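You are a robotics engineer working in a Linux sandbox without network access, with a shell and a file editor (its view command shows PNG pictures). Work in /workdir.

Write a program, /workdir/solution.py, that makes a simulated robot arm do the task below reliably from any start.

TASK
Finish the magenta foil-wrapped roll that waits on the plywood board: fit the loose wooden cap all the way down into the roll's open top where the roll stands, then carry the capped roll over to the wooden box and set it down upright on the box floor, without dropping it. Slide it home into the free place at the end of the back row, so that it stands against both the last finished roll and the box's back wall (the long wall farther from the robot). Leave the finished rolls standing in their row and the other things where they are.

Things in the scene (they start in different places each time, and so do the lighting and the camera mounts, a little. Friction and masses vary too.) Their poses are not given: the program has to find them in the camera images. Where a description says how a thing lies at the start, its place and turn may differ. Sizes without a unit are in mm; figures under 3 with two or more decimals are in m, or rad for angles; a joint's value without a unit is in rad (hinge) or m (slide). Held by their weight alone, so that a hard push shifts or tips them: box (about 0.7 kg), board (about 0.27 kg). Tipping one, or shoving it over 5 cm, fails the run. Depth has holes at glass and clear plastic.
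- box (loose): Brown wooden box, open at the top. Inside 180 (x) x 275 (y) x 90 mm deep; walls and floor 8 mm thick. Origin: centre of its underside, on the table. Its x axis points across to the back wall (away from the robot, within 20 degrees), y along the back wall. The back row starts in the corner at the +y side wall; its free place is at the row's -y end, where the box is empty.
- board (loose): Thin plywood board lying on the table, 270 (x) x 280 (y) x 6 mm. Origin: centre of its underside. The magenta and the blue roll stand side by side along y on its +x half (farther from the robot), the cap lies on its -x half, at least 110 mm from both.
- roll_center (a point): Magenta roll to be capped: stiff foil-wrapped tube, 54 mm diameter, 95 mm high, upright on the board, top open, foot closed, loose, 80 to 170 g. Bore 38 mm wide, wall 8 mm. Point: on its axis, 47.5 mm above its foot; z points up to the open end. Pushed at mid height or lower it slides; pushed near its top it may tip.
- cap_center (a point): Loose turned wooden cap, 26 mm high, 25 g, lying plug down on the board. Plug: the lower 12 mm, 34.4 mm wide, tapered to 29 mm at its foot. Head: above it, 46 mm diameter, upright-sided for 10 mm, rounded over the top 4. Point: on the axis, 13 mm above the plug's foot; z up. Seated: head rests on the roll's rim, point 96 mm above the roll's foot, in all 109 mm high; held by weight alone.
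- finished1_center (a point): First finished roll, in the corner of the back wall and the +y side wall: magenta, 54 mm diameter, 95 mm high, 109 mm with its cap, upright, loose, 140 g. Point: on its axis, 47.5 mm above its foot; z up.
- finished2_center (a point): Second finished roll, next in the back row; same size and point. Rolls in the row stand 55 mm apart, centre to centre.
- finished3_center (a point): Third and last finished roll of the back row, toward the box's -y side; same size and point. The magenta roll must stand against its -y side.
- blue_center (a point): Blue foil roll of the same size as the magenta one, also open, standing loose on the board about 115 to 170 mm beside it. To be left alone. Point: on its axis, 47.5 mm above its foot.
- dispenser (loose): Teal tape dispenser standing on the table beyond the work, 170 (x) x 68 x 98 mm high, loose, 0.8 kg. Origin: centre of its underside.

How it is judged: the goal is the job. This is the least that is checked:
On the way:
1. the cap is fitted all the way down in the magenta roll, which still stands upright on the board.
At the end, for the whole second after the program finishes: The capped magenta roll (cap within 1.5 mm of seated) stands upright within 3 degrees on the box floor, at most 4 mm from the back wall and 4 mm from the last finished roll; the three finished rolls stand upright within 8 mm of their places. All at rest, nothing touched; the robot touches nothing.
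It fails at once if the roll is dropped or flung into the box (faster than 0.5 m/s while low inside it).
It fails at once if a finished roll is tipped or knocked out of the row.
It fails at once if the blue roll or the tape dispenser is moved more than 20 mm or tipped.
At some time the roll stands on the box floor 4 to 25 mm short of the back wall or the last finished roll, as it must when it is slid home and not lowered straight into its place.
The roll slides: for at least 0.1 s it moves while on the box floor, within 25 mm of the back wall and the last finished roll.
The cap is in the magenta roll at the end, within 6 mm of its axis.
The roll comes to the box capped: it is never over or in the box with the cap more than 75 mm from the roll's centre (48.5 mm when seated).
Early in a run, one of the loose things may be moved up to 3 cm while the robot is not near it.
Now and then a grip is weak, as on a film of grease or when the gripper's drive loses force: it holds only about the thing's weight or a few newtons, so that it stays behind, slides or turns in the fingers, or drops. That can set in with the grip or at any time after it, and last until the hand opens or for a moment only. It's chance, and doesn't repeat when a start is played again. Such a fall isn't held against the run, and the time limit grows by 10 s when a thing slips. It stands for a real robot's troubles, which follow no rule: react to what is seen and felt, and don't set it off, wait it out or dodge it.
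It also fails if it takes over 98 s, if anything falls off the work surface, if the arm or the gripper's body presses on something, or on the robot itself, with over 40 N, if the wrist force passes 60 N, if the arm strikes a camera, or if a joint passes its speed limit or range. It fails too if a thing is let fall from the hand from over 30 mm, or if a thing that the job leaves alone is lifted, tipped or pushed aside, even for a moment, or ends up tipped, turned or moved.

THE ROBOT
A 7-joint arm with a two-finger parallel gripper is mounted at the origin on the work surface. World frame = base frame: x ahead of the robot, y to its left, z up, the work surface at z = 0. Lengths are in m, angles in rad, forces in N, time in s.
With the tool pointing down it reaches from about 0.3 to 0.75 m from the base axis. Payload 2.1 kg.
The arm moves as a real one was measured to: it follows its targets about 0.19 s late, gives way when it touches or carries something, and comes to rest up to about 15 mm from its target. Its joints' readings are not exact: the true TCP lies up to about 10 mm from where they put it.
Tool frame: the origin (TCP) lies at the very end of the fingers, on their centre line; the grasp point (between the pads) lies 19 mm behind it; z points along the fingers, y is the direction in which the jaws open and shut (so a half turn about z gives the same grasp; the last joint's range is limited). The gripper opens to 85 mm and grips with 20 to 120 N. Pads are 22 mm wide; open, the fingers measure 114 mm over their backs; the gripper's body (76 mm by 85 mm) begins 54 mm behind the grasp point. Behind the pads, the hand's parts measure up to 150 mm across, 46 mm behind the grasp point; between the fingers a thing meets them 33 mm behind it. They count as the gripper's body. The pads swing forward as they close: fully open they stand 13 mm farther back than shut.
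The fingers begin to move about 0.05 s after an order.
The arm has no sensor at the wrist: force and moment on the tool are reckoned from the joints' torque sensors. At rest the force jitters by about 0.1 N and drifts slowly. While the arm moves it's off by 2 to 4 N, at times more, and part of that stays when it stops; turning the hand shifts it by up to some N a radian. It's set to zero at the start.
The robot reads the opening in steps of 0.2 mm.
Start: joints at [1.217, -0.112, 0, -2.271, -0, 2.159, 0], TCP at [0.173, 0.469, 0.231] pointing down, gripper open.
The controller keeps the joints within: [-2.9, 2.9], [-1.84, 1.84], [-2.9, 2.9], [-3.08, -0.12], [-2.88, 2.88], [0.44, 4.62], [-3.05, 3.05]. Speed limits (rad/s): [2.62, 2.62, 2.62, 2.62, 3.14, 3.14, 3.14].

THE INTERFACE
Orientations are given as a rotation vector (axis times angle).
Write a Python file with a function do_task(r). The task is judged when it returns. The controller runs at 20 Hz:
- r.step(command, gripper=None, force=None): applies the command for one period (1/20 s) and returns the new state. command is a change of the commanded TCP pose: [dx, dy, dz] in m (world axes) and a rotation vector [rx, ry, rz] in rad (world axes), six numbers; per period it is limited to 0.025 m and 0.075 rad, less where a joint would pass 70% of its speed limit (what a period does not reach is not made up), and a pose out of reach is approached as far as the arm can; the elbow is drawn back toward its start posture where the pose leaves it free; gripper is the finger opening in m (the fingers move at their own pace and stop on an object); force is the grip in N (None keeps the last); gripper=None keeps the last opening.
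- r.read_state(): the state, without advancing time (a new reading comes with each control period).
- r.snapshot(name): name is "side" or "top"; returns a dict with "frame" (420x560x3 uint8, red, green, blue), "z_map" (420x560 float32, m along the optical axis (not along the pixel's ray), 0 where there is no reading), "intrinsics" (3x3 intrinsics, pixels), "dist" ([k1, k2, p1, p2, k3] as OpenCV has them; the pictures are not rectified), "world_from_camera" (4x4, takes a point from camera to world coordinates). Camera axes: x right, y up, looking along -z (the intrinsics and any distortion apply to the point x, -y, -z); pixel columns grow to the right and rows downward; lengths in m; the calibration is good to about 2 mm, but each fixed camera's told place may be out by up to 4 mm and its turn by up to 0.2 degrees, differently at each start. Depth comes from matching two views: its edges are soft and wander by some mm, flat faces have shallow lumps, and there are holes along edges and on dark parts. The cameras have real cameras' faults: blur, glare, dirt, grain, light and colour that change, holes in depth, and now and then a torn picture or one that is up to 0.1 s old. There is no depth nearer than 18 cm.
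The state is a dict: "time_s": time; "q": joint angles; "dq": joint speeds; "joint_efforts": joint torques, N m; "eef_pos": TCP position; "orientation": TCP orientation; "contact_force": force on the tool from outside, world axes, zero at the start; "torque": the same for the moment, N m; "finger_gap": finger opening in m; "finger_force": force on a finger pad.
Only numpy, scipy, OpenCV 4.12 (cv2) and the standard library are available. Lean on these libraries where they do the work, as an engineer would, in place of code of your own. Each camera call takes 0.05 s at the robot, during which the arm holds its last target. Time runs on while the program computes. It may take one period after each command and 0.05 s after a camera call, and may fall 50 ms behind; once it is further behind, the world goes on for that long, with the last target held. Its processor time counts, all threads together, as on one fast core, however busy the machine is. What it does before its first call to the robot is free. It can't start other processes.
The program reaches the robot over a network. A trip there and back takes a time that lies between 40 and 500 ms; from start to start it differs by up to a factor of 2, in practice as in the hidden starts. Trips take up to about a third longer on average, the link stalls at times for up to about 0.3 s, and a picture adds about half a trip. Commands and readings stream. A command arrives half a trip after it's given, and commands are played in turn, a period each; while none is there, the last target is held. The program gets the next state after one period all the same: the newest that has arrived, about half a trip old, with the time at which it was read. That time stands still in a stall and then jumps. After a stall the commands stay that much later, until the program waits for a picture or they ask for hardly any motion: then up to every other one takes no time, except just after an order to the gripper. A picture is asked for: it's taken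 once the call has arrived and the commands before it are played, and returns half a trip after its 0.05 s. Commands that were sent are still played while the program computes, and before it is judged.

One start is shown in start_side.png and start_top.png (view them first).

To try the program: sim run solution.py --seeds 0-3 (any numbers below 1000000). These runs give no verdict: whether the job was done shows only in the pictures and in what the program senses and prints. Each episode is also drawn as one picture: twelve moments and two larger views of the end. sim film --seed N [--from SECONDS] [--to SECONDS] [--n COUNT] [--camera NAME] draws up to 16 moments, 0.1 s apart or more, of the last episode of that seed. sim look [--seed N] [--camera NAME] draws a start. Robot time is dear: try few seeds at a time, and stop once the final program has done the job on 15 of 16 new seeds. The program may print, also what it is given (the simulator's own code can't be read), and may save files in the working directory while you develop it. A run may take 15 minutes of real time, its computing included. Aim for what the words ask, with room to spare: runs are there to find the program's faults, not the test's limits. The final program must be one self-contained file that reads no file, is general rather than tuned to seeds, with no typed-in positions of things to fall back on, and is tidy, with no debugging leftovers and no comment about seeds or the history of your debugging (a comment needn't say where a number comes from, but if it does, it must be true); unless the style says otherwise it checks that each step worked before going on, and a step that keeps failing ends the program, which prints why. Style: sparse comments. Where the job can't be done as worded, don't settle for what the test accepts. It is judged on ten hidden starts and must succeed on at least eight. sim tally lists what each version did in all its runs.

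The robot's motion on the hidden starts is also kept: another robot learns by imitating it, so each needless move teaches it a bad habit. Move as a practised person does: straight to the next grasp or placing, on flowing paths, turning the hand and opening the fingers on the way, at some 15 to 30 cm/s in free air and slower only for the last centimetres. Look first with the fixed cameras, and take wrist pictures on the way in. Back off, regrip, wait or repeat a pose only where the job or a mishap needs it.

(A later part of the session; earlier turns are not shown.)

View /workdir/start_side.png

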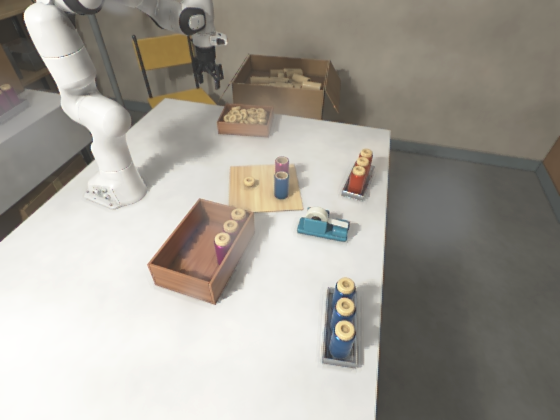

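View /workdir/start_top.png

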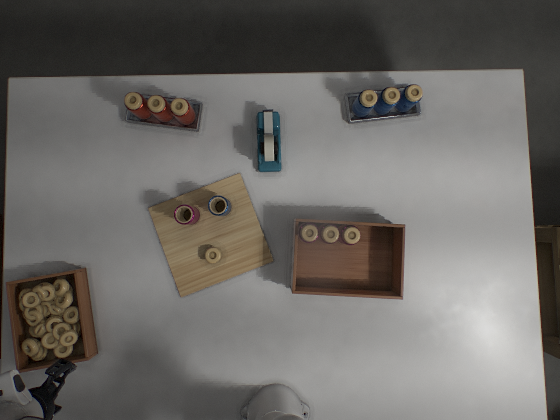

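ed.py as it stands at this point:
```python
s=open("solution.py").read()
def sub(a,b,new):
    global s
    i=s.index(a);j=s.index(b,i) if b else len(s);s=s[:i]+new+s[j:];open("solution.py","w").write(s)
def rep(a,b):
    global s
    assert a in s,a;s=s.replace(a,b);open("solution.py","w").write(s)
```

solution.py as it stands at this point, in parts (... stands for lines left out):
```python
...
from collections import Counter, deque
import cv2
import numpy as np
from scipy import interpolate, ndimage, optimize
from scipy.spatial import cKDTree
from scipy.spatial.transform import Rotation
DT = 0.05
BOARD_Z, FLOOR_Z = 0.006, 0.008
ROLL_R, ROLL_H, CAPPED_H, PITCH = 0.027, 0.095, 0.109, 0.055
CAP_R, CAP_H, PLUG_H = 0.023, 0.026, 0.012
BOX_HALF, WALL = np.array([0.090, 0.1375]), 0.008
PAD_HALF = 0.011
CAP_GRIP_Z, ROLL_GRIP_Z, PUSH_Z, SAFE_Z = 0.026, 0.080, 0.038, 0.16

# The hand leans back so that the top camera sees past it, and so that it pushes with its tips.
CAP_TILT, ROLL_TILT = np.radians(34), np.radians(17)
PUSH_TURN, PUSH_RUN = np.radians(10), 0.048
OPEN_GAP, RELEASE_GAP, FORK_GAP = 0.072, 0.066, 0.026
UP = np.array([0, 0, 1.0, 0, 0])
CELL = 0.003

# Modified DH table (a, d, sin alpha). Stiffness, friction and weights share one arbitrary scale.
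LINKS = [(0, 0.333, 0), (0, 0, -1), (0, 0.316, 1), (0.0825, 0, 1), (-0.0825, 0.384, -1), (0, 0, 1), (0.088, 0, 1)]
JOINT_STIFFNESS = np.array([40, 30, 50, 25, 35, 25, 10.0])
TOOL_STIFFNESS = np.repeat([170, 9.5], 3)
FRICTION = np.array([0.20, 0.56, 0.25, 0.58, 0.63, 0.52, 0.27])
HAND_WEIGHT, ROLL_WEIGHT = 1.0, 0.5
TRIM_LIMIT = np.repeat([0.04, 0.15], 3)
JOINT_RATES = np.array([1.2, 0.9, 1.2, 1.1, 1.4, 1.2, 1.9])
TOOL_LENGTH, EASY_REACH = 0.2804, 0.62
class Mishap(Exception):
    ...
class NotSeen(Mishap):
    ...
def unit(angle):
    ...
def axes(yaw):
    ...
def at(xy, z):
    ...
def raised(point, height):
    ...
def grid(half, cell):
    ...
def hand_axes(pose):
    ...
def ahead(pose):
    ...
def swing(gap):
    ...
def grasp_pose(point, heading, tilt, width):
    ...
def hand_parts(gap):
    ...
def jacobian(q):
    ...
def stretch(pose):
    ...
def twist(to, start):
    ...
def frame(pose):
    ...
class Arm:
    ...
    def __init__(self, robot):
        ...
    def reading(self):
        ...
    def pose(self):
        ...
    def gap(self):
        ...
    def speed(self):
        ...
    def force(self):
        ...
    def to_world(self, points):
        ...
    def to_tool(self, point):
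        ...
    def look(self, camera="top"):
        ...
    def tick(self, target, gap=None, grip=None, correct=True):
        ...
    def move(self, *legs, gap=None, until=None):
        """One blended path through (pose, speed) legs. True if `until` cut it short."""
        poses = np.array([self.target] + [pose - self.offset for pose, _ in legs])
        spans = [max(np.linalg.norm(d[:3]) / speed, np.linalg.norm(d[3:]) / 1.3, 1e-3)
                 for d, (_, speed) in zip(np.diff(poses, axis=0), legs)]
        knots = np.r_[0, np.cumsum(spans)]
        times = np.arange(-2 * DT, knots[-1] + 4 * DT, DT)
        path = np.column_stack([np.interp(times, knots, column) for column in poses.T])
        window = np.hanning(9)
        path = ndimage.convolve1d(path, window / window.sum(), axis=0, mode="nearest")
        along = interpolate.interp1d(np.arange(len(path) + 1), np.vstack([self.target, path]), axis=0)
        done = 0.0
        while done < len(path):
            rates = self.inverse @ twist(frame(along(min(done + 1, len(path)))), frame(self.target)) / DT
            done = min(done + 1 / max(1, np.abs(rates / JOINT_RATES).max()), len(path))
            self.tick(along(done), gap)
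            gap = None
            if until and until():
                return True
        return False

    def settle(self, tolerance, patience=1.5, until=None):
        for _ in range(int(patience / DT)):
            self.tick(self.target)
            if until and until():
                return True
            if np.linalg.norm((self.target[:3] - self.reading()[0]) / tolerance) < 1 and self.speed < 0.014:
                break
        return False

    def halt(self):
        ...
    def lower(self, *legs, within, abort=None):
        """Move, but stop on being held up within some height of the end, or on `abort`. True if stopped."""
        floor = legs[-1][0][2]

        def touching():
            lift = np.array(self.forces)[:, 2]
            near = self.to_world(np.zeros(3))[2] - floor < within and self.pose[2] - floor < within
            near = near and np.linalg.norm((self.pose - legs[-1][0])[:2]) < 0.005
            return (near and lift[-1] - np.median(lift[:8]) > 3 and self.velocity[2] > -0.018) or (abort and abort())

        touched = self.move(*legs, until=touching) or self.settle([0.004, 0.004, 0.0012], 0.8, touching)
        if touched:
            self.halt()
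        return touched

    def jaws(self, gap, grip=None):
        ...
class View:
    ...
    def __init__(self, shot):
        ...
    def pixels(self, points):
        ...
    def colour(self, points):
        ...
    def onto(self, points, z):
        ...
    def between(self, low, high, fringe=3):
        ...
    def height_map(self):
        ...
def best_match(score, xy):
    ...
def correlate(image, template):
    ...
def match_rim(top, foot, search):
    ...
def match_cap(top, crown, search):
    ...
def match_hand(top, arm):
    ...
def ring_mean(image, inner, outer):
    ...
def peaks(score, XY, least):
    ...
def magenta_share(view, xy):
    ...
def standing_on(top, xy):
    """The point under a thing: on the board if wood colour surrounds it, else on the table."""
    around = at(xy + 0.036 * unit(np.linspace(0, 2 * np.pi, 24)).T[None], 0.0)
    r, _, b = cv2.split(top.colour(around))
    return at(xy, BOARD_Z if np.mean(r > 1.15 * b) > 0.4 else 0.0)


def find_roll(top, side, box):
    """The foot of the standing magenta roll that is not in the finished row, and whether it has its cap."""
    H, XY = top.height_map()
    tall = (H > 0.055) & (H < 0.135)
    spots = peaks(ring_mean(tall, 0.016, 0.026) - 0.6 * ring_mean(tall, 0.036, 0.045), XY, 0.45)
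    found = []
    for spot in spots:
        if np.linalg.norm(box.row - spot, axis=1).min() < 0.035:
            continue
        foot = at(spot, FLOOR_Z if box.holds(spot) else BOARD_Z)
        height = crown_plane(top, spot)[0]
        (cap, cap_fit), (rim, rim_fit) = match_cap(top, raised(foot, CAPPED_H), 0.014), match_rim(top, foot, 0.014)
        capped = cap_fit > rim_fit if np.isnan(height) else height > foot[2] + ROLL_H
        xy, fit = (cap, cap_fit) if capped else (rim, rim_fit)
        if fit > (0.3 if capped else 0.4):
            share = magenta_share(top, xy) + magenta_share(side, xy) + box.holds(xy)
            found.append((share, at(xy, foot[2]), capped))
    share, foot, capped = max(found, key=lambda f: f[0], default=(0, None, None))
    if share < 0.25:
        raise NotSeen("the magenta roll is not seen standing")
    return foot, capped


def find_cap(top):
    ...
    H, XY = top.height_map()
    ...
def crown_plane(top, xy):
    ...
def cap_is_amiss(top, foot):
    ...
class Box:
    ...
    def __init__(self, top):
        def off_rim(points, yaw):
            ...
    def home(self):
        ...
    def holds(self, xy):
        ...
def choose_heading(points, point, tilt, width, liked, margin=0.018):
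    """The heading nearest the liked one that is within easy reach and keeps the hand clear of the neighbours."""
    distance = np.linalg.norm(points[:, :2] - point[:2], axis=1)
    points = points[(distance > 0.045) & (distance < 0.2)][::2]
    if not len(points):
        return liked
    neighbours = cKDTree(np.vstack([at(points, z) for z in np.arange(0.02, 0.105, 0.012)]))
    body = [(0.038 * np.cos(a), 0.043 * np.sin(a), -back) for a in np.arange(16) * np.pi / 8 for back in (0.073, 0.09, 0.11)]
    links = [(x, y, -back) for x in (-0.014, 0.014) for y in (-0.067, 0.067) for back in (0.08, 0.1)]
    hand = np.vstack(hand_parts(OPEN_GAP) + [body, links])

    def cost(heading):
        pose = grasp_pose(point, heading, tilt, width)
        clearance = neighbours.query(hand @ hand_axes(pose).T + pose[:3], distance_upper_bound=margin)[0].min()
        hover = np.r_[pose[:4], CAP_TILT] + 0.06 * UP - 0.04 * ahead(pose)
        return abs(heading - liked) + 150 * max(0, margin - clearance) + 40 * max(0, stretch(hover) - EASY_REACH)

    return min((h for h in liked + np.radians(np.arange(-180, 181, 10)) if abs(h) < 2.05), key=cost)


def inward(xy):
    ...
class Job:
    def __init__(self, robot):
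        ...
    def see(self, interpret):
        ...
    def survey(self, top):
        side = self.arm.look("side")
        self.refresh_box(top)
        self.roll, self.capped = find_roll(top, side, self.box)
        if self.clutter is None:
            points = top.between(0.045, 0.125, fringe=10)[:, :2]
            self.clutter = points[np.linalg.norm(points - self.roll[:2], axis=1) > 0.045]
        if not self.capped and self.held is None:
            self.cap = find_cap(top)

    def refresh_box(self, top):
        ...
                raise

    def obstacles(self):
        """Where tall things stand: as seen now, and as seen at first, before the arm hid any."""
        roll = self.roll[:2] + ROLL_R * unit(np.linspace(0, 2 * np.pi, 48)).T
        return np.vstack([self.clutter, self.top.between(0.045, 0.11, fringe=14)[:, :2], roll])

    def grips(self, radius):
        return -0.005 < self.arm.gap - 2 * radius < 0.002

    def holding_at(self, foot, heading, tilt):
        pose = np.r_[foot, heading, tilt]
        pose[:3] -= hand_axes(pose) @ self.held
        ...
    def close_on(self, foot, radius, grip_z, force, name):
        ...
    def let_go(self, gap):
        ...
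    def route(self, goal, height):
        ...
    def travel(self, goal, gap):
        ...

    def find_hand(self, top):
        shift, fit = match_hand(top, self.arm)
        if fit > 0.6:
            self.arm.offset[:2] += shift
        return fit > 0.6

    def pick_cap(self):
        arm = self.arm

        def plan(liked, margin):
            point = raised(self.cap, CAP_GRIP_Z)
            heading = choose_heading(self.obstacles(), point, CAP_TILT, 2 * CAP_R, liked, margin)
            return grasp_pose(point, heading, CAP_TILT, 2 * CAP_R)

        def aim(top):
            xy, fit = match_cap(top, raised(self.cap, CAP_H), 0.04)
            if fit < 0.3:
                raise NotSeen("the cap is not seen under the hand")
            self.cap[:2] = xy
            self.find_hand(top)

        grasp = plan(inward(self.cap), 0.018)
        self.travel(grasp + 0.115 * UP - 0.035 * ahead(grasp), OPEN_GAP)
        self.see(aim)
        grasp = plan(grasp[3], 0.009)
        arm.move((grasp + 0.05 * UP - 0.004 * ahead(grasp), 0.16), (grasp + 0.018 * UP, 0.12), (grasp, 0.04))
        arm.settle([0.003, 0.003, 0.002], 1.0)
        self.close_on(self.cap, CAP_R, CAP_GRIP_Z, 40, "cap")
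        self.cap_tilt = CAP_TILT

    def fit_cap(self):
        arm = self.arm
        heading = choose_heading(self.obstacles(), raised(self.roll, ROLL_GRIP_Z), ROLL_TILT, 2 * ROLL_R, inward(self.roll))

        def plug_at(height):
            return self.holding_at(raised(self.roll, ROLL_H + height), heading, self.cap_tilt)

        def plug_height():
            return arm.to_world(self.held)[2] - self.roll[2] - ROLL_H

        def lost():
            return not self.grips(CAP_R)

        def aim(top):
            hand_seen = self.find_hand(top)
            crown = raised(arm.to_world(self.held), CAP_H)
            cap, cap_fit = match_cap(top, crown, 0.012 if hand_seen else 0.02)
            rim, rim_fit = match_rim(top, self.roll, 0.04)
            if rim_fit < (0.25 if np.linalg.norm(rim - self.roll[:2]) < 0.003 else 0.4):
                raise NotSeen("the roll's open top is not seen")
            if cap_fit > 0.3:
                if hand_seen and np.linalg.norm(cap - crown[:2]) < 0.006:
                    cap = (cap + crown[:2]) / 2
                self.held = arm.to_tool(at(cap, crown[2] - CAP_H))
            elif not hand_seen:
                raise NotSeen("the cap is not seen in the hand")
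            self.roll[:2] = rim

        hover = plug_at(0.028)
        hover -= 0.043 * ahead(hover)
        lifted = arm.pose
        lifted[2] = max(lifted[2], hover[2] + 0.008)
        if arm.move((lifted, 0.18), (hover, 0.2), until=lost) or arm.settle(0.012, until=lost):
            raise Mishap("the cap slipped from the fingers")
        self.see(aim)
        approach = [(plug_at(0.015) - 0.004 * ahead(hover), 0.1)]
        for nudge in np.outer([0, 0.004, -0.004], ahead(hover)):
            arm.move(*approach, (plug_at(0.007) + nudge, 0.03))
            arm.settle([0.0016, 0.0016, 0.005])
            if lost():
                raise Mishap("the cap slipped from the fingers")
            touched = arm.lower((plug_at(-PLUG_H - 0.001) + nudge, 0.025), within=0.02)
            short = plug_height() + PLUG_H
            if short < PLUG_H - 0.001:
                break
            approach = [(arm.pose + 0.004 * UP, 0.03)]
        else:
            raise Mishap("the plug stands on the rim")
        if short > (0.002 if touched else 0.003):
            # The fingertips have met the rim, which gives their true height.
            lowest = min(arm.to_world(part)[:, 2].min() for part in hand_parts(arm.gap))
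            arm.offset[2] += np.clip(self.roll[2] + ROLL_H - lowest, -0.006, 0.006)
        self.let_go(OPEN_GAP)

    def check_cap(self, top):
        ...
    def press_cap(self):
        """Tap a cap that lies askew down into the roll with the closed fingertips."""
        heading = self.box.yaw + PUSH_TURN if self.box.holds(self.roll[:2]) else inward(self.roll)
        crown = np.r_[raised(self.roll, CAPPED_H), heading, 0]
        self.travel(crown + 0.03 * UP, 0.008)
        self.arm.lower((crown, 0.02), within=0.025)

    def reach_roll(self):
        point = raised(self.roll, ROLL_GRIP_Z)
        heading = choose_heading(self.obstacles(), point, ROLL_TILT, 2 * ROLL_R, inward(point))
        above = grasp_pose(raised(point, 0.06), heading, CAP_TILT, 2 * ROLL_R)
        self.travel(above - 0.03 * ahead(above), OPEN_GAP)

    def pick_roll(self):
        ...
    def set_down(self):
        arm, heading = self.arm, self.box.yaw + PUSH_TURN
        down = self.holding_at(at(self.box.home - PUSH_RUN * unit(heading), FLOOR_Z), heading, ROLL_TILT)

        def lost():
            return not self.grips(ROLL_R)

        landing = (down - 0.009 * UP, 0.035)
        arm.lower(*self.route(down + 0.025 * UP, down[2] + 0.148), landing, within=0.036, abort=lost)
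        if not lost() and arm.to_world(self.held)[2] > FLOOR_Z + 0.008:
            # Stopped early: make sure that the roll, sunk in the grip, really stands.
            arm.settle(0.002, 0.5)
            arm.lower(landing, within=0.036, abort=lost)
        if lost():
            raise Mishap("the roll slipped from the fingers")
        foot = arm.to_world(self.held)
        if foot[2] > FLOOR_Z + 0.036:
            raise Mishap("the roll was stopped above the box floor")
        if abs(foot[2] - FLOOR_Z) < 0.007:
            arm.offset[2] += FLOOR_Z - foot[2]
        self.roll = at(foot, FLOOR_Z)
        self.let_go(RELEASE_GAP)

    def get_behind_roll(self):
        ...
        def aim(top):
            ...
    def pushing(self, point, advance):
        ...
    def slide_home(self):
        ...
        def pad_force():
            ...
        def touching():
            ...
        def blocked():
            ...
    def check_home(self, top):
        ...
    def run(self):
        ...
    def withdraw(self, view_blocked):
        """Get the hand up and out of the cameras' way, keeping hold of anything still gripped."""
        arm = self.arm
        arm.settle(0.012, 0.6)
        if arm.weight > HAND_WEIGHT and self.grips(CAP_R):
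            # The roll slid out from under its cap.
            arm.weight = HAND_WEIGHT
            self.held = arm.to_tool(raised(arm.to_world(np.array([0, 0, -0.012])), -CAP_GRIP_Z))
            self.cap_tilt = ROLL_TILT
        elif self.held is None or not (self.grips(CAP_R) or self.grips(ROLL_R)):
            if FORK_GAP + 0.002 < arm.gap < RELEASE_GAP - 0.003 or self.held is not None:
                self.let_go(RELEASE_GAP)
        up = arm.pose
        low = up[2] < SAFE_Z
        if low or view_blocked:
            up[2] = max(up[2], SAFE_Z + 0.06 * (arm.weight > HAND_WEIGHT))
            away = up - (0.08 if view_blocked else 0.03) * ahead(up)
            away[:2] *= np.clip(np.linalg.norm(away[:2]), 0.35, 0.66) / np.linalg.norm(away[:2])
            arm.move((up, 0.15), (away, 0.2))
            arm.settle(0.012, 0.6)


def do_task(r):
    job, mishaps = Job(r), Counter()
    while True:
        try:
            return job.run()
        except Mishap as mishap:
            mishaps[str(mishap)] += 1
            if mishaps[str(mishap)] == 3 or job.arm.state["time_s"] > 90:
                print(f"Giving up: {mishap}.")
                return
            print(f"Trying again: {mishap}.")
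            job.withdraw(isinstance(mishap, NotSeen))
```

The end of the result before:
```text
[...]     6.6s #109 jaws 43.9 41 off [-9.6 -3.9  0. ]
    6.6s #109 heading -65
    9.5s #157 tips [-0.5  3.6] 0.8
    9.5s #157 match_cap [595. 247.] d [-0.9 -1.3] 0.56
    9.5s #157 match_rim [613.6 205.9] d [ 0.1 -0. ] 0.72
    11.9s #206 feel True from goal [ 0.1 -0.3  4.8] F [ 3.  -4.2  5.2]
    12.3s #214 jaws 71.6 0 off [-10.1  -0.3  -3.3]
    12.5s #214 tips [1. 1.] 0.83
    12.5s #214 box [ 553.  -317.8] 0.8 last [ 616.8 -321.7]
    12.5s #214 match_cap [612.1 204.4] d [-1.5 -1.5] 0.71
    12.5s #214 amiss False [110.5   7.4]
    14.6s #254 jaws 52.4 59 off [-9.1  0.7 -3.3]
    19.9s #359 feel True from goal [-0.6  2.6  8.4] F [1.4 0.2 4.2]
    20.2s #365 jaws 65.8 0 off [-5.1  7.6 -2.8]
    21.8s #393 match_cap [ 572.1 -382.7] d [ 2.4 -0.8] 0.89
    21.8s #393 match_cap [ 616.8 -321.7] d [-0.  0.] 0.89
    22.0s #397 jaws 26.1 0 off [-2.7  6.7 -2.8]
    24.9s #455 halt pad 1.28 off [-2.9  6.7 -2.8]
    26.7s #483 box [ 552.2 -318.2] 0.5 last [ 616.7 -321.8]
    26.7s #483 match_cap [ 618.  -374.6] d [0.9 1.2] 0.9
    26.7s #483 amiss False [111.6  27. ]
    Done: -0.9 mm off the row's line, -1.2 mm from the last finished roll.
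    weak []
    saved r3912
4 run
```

```bash
cd /workdir; python3 - <<'E'
from ed import *
rep("np.radians(10), 0.048","np.radians(10), 0.045")
rep("PUSH_RUN * unit(heading)","PUSH_RUN * self.box.axes[0]")
rep("> FLOOR_Z + 0.008:","> FLOOR_Z + 0.01:");rep("FLOOR_Z) < 0.007","FLOOR_Z) < 0.01")
rep("[0.004, 0.004, 0.0012]","[0.006, 0.006, 0.002]")
E
cat > inj.py <<'E'

class _Faulty:
    def __init__(s, r): s.r = r; s.n = 0; s.todo = list(FAULTS); s.z0 = None; s.shown = None
    def read_state(s): return s.r.read_state()
    def snapshot(s, n): return s.r.snapshot(n)
    def step(s, c, gripper=None, force=None):
        st = s.r.read_state()
        if s.todo and not s.n and st["finger_force"] > 15:
            what, z, n = s.todo[0]
            if (st["finger_gap"] > .049) == (what == "roll") and _A[0].pose[2] > z:
                s.todo.pop(0); s.n = n; gripper = st["finger_gap"] + .004; s.shown = st["finger_gap"]; print("INJECT", what)
        elif s.n:
            s.n -= 1
            if not s.n: gripper = .03
        st = dict(s.r.step(c, gripper=gripper, force=force))
        if s.shown:
            if not s.n and st["finger_gap"] < s.shown - .001 or (gripper or 0) > .06: s.shown = None
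            else: st["finger_gap"] = min(st["finger_gap"], s.shown)
        return st
_do2 = do_task
def do_task(r): _do2(_Faulty(r))
E
f(){ (cat solution.py tail.py inj.py; echo "FAULTS=$2") > dev.py; sim run dev.py --seeds $1 | grep -v "settle\|halt pad [0-9][0-9]\|box \["; }
f 21 '[("cap",.03,12),("roll",.09,16)]'; f 22 '[("roll",.10,7)]'; f 23 '[("cap",.125,4)]'
```

```text
seed 21: stopped at 33.43 s: the force at the wrist passed 60 N (33.43 s, 1.2 s of it while the program computed)
  peaks (forces smoothed over 0.04 s; joint_speed as a share of its limit): {'wrist_N': 62.61, 'joint_speed': 0.51}
  printed:
    0.3s #0 heading 65
    4.9s #78 match_cap [554.4 -88. ] d [ 0.  -0.1] 0.83
    4.9s #78 tips [1.  7.7] 0.92
    4.9s #78 heading 65
    7.3s #127 jaws 43.5 41 off [1.  7.7 0. ]
    7.3s #127 heading 65
    INJECT cap
    Trying again: the cap slipped from the fingers.
    9.4s #169 jaws 64.0 0 off [1.  7.7 0. ]
    11.0s #189 heading 65
    12.6s #208 match_cap [556.4 -89.2] d [0.1 0. ] 0.82
    12.6s #208 tips [-0.9 -1.3] 0.9
    12.6s #208 heading 65
    14.9s #255 jaws 43.7 41 off [-0.1  6.4  0. ]
    14.9s #255 heading 65
    17.4s #301 tips [1.4 0.3] 0.79
    17.4s #301 match_cap [ 650.6 -202.1] d [-0.4  2. ] 0.49
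    17.4s #301 match_rim [ 666. -166.] d [-0.1 -0.1] 0.53
    20.0s #352 feel False from goal [0.1 0.2 0.7] F [1.3 0.6 1.3]
    20.4s #360 jaws 71.8 0 off [1.3 6.8 0. ]
    20.6s #360 tips [-0.8 -0.4] 0.86
    20.6s #360 match_cap [ 665.3 -164.8] d [-0.7  1.2] 0.54
    20.6s #360 amiss False [109.3  12.2]
    22.8s #402 jaws 52.6 59 off [0.5 6.3 0. ]
    INJECT roll
    24.2s #429 halt pad 0.0 off [-2.9  5.7  0. ]
    24.2s #429 feel True from goal [  49.9 -358.1  160.1] F [ 0.8 -0.3  1.3]
    Trying again: the roll slipped from the fingers.
    25.2s #449 jaws 66.0 0 off [-2.9  5.7  0. ]
    25.6s #449 amiss False [104.8  31.1]
    25.6s #449 heading -15
    29.1s #508 tips [ 0.7 -0. ] 0.76
    29.1s #508 match_cap [835. 241.] d [ 0.2 -0.2] 0.63
    29.1s #508 amiss False [nan nan]
    32.6s #578 jaws 43.9 57 off [-4.6  3.4  0. ]
    Trying again: the fingers missed the roll.
seed 21 drawn, picture: /workdir/pics/film_32_21.png
1 run
seed 22: stopped at 28.14 s: the force at the wrist passed 60 N (28.14 s, 0.83 s of it while the program computed)
  peaks (forces smoothed over 0.04 s; joint_speed as a share of its limit): {'wrist_N': 60.87, 'joint_speed': 0.52}
  printed:
    0.4s #0 heading -65
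    4.4s #67 match_cap [525.1  17.4] d [0. 0.] 0.71
    4.4s #67 tips [-10.    0.1] 0.59
    4.4s #67 heading -65
    7.2s #123 jaws 43.9 41 off [0. 0. 0.]
    7.2s #123 heading -65
    10.3s #176 tips [-11.8   3.4] 0.61
    10.3s #176 match_cap [689.6  41.6] d [ 3.  -5.8] 0.68
    10.3s #176 match_rim [716.4   6.1] d [-0.1  0. ] 0.68
    13.0s #230 feel True from goal [ 1.2 -0.   6. ] F [0.3 2.  2.9]
    13.4s #238 jaws 69.1 0 off [-11.8   3.4  -3.6]
    13.7s #238 tips [ 3.1 -0.7] 0.6
    13.7s #238 match_cap [717.7   6. ] d [ 1.2 -0.1] 0.65
    13.7s #238 amiss False [110.5  15.6]
    15.8s #280 jaws 52.4 60 off [-11.8   3.4  -3.6]
    INJECT roll
    17.0s #304 halt pad 0.0 off [-8.2  9.2 -3.6]
    17.0s #304 feel True from goal [144.  366.7 136.6] F [0.8 1.5 0.1]
    Trying again: the roll slipped from the fingers.
    18.1s #325 jaws 65.8 0 off [-8.2  9.2 -3.6]
    18.6s #325 amiss False [106.   41.3]
    18.6s #325 heading 55
    22.0s #381 tips [-7.1 -5.9] 0.71
    22.0s #381 match_cap [830.4 235.5] d [-0.9  0.3] 0.55
    22.0s #381 amiss True [109.5  58.1]
    22.3s #381 tips [-18.9  12.2] 0.73
    22.3s #381 match_cap [830.5 235.6] d [-0.7  0.4] 0.51
    22.3s #381 amiss False [108.3  37.7]
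    26.3s #459 jaws 51.7 69 off [-36.3  13.2  -3.6]
seed 22 drawn, picture: /workdir/pics/film_33_22.png
1 run
seed 23: stopped at 34.52 s: the arm or the gripper's body pressed on something with over 40 N (gripper body on box_c2) (34.52 s, 1.26 s of it while the program computed)
  peaks (forces smoothed over 0.04 s; joint_speed as a share of its limit): {'wrist_N': 58.41, 'joint_speed': 0.7}
  printed:
    0.5s #0 heading 55
    4.7s #72 match_cap [506.6 -45.5] d [-0.  -0.1] 0.75
    4.7s #72 tips [-4.9  3. ] 0.9
    4.7s #72 heading 55
    7.3s #124 jaws 43.7 41 off [-4.9  3.   0. ]
    7.3s #124 heading 65
    INJECT cap
    Trying again: the cap slipped from the fingers.
    9.9s #176 jaws 65.3 0 off [-4.9  3.   0. ]
    11.8s #198 heading 25
    14.4s #237 match_cap [534.7  44.2] d [1.  0.8] 0.45
    14.4s #237 tips [-5.7  0.6] 0.87
    14.4s #237 heading 25
    16.9s #287 jaws 37.5 47 off [-11.3   1.8   0. ]
    Trying again: the fingers missed the cap.
    17.4s #297 jaws 65.6 0 off [-11.3   1.8   0. ]
    20.1s #337 heading 35
    22.0s #363 match_cap [533.1  47.4] d [-0.6 -0.5] 0.46
    22.0s #363 tips [ 3.4 -0.5] 0.83
    22.0s #363 heading 35
    24.5s #414 jaws 38.6 51 off [-7.9  1.4  0. ]
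    Trying again: the fingers missed the cap.
    25.0s #424 jaws 65.6 0 off [-7.9  1.4  0. ]
    27.6s #463 heading -65
    31.7s #534 match_cap [533.1  55.8] d [-6.8  6. ] 0.42
    31.7s #534 tips [-0.8 -2.2] 0.73
    31.7s #534 heading -65
seed 23 drawn, picture: /workdir/pics/film_34_23.png
1 run
```

```bash
cd /workdir; ls -t data | head -4; sim film --seed 21 --from 22.5 --to 26 --n 8 --camera top; sim film --seed 23 --from 9 --to 34.5 --n 12 --camera top
```

View /workdir/pics/film_34_23.png

View /workdir/pics/film_33_22.png

```text
r753.pkl
r3912.pkl
r1522.pkl
r3607.pkl
picture: /workdir/pics/part_0_21.png
picture: /workdir/pics/part_1_23.png
```

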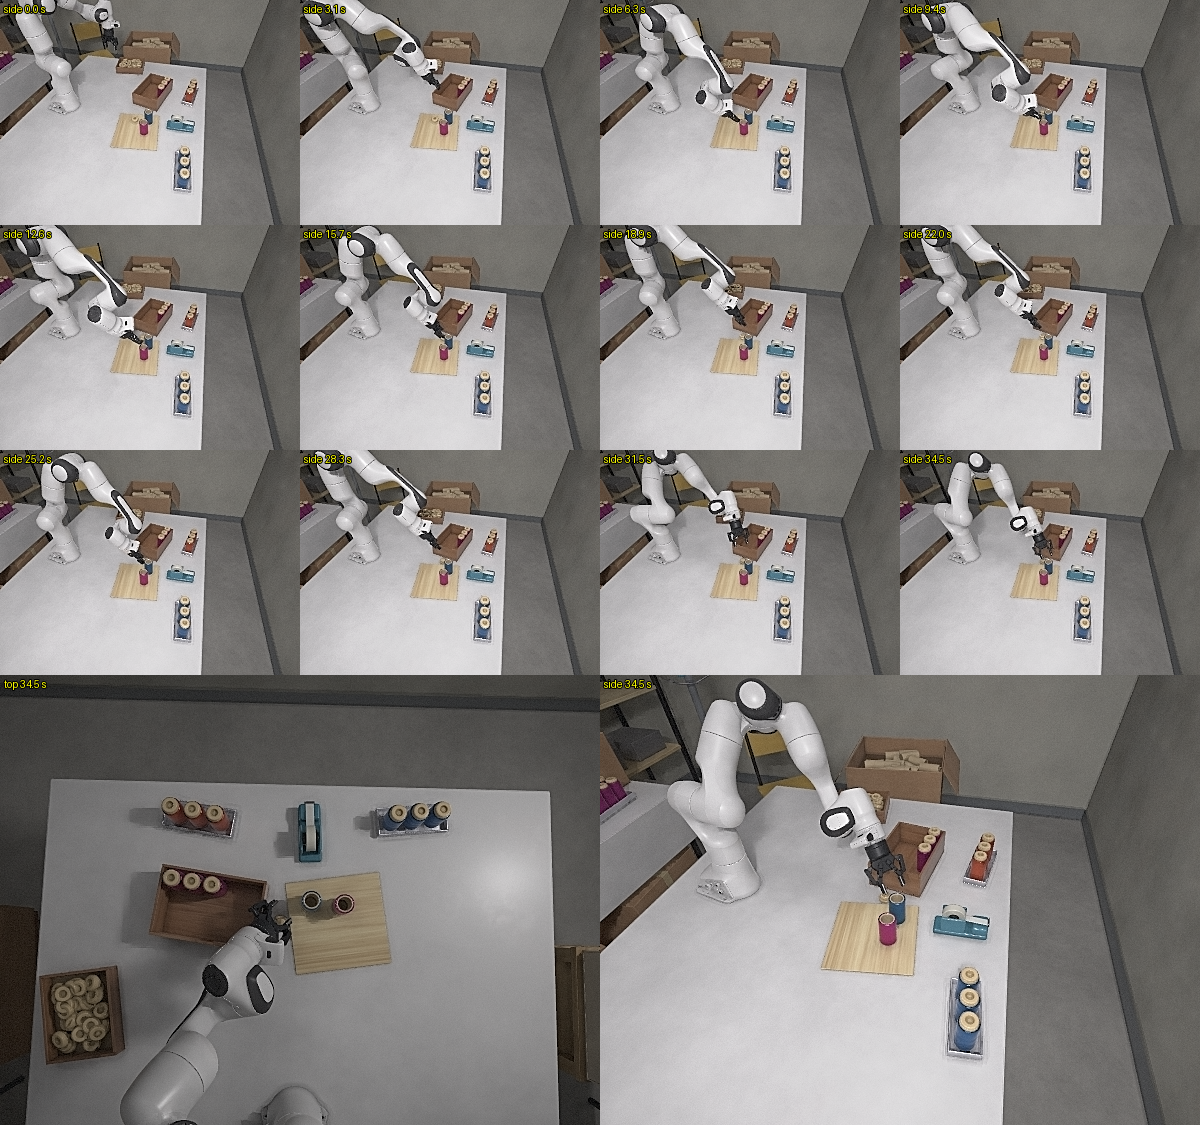

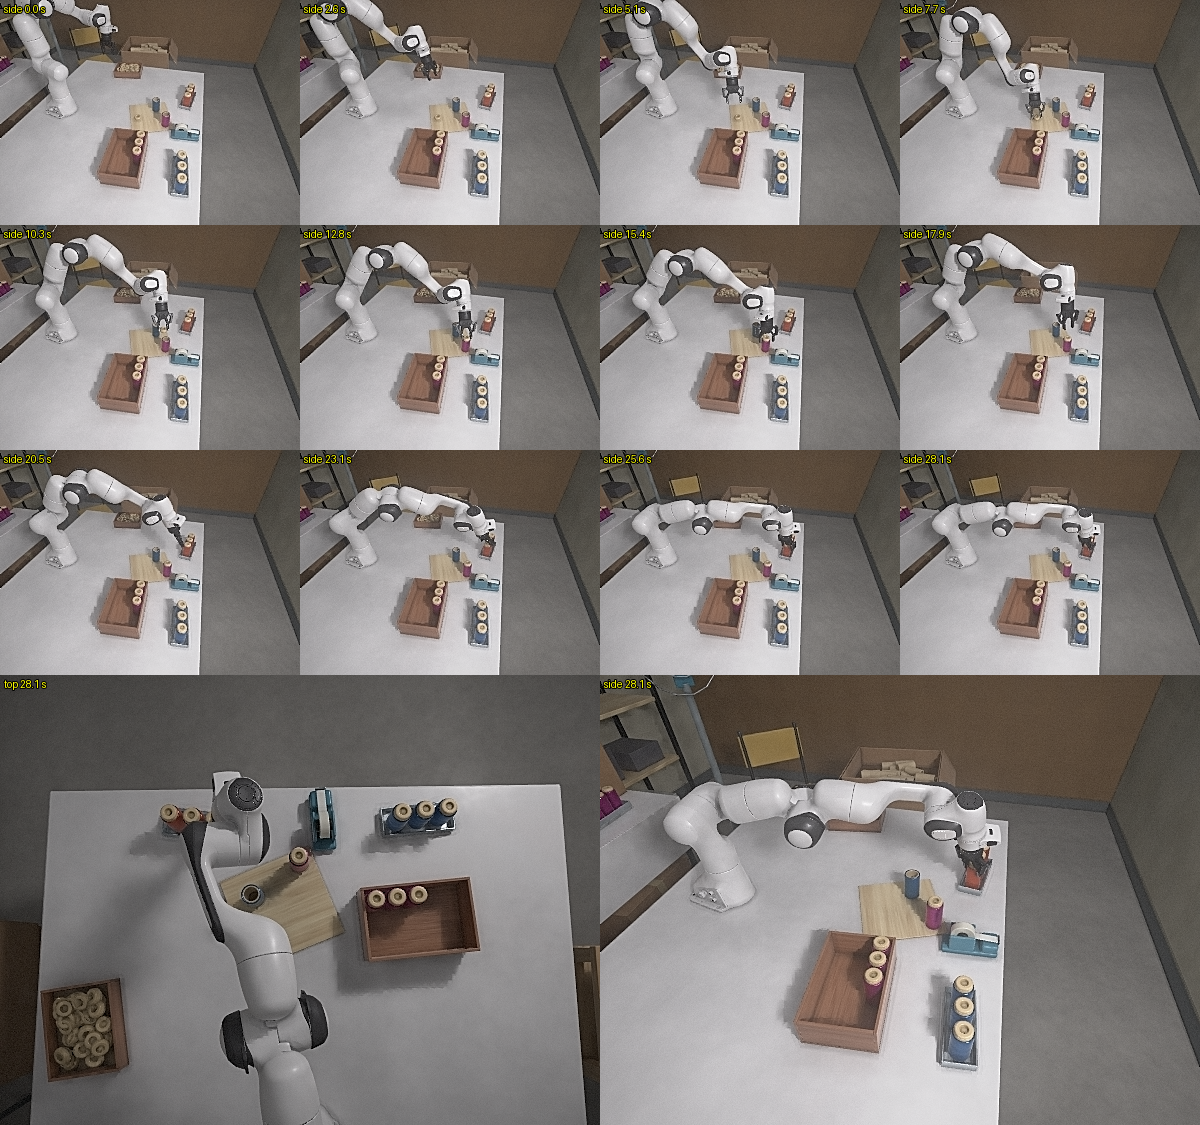

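```bash
cd /workdir; python3 - <<'E'
from ed import *
rep("def find_roll(top, side, box):","def find_roll(top, side, box, clutter):")
rep('''that is not in the finished row, and whether it has its cap."""''','''to be finished, and whether it has its cap.

    A capped roll counts only where nothing tall stood at first (`clutter`; None at the first look).
    """''')
rep("        if fit > (0.3 if capped else 0.4):","""        if capped and (clutter is None or np.sum(np.linalg.norm(clutter - xy, axis=1) < 0.018) > 25):
            continue
        if fit > (0.3 if capped else 0.4) and np.linalg.norm(xy) < 0.82:""")
rep("    hand = np.vstack(hand_parts(OPEN_GAP) + [body, links])\n","""    parts = hand_parts(OPEN_GAP) + [np.array(body)]
    hand = np.vstack([links, *parts, *((part + np.roll(part, 1, 0)) / 2 for part in parts)])
""")
sub("    def cost(heading):","class Job",'''    def rate(heading):
        pose = grasp_pose(point, heading, tilt, width)
        clearance = neighbours.query(hand @ hand_axes(pose).T + pose[:3], distance_upper_bound=margin)[0].min()
        hover = np.r_[pose[:4], CAP_TILT] + 0.06 * UP - 0.04 * ahead(pose)
        cost = abs(heading - liked) + 150 * max(0, margin - clearance) + 40 * max(0, stretch(hover) - EASY_REACH)
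        return clearance < 0.005, cost, heading

    blocked, _, heading = min(rate(h) for h in liked + np.radians(np.arange(-180, 181, 10)) if abs(h) < 2.05)
    if blocked:
        raise Mishap("there is no room for the hand")
    return heading


''')
rep("np.arange(0.02, 0.105, 0.012)","np.arange(0.02, 0.105, 0.008)")
rep("    def grips(",'''    def inward(self):
        """A heading across the table toward the box's side, where the wrist hides least from the top camera."""
        return np.copysign(np.radians(65), self.box.centre[1] - self.roll[1])

    def grips(''')
rep("inward(self.cap)","self.inward()");rep("inward(self.roll)","self.inward()");rep("inward(point)","self.inward()")
rep("find_roll(top, side, self.box)","find_roll(top, side, self.box, self.clutter)")
rep('''        done = 0.0
''','''        done, load = 0.0, np.linalg.norm(self.force)
''')
rep('''            if until and until():
                return True
        return False

    def settle''','''            if until and until():
                return True
            if min(np.linalg.norm(self.forces[-i]) for i in (1, 2, 3)) > load + 12:
                self.halt()
                raise Mishap("the hand ran into something")
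        return False

    def settle''')
sub("        if fit > 0.6:\n            self.arm.offset","    def pick_cap",'''        seen = fit > 0.5 and (np.linalg.norm(shift) < 0.01 or fit > 0.78 or not self.arm.offset.any())
        if seen:
            self.arm.offset[:2] += shift
        return seen

''')
rep('''        low = up[2] < SAFE_Z
        if low or view_blocked:''','''        just_pushed = arm.gap < FORK_GAP + 0.002 and up[2] > SAFE_Z
        if view_blocked or not just_pushed:''')
rep("(0.08 if view_blocked else 0.03)","(0.09 if view_blocked or up[4] < CAP_TILT - 0.1 else 0.035)")
rep("            job.withdraw(isinstance(mishap, NotSeen))","""            view_blocked = isinstance(mishap, NotSeen)
        try:
            job.withdraw(view_blocked)
        except Mishap as mishap:
            print(f"Giving up: {mishap} while withdrawing.")
            return""")
E
cat > v15.py <<'E'
from solution import *
import pickle,glob,time
np.set_printoptions(precision=2,suppress=True,linewidth=250)
for f in sorted(glob.glob("data/r*.pkl")):
    S=pickle.load(open(f,"rb"))["shots"];sh={("top" if x[0]["intrinsics"][0,0]>400 else "side"):x[0] for x in S[:2]}
    class Rb:
        read_state=lambda s:S[0][1]
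        snapshot=lambda s,n:sh[n]
    t0=time.process_time();j=Job(Rb());j.see(j.survey);t=j.top;s=View(sh["side"])
    h=[choose_heading(j.obstacles(),raised(j.cap,CAP_GRIP_Z),CAP_TILT,.046,j.inward()),choose_heading(j.obstacles(),raised(j.roll,.08),ROLL_TILT,.054,j.inward())]
    t0=time.process_time()-t0
    H,XY=t.height_map();tall=(H>.055)&(H<.135);sc=ring_mean(tall,.016,.026)-.6*ring_mean(tall,.036,.045);near=lambda p:np.linalg.norm(XY-p[:2],axis=-1)<.012
    cs=ring_mean((H > 0.017) & (H < 0.05), 0, 0.018) - ring_mean((H > 0.017) & (H < 0.125), 0.030, 0.042)
    print(f,round(t0,2),np.degrees(h),np.array([magenta_share(t,j.roll[:2]),magenta_share(s,j.roll[:2]),sc[near(j.roll)].max(),cs[near(j.cap)].max(),crown_plane(t,j.roll[:2])[0],match_rim(t,j.roll,.014)[1],match_cap(t,raised(j.roll,CAPPED_H),.014)[1]]),j.cap[2],len(peaks(sc,XY,.45)))
E
python3 v15.py
```

```text
data/r1123.pkl 0.43 [-65. -65.] [1.   0.92 1.   1.   0.   0.72 0.59] 0.006 21
data/r1338.pkl 0.43 [-65. -45.] [1.  1.  1.  1.  0.  0.7 0.5] 0.006 20
data/r1522.pkl 0.33 [-65. -65.] [1.   1.   0.95 1.   0.   0.67 0.45] 0.006 17
data/r2062.pkl 0.36 [65. 65.] [0.89 1.   0.97 1.   0.   0.78 0.49] 0.006 20
data/r229.pkl 0.41 [65. 65.] [0.82 0.94 0.96 1.   0.   0.76 0.56] 0.006 21
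data/r2471.pkl 0.33 [-65. -65.] [1.   0.9  0.98 1.   0.   0.73 0.43] 0.006 19
data/r2552.pkl 0.43 [-65. -65.] [0.96 0.9  0.97 0.99 0.   0.68 0.41] 0.006 19
data/r2727.pkl 0.33 [65. 65.] [0.82 1.   0.95 1.   0.   0.75 0.48] 0.006 17
data/r3038.pkl 0.4 [-65. -65.] [1.   1.   0.95 1.   0.   0.71 0.47] 0.006 19
data/r3607.pkl 0.38 [-55. -65.] [1.   1.   0.88 1.   0.   0.73 0.56] 0.006 20
data/r3878.pkl 0.38 [25. 65.] [0.67 1.   0.96 1.   0.   0.78 0.54] 0.006 20
data/r3912.pkl 0.38 [-65. -65.] [0.96 1.   0.98 1.   0.   0.75 0.58] 0.006 22
data/r6665.pkl 0.36 [-65. -65.] [1.   1.   0.99 1.   0.   0.76 0.55] 0.006 18
data/r6676.pkl 0.37 [-65. -65.] [1.   0.82 0.99 0.99 0.   0.72 0.48] 0.006 19
data/r690.pkl 0.38 [-65. -65.] [1.   0.78 0.95 1.   0.   0.66 0.45] 0.006 20
data/r753.pkl 0.4 [65. 65.] [1.   1.   0.94 1.   0.   0.79 0.47] 0.006 20
data/r7911.pkl 0.36 [65. 55.] [1.   1.   0.99 1.   0.   0.77 0.48] 0.006 18
data/r8317.pkl 0.42 [65. 65.] [1.   1.   0.95 1.   0.   0.75 0.48] 0.006 24
data/r9642.pkl 0.43 [65. 65.] [0.51 1.   0.93 0.96 0.   0.78 0.57] 0.006 22
```

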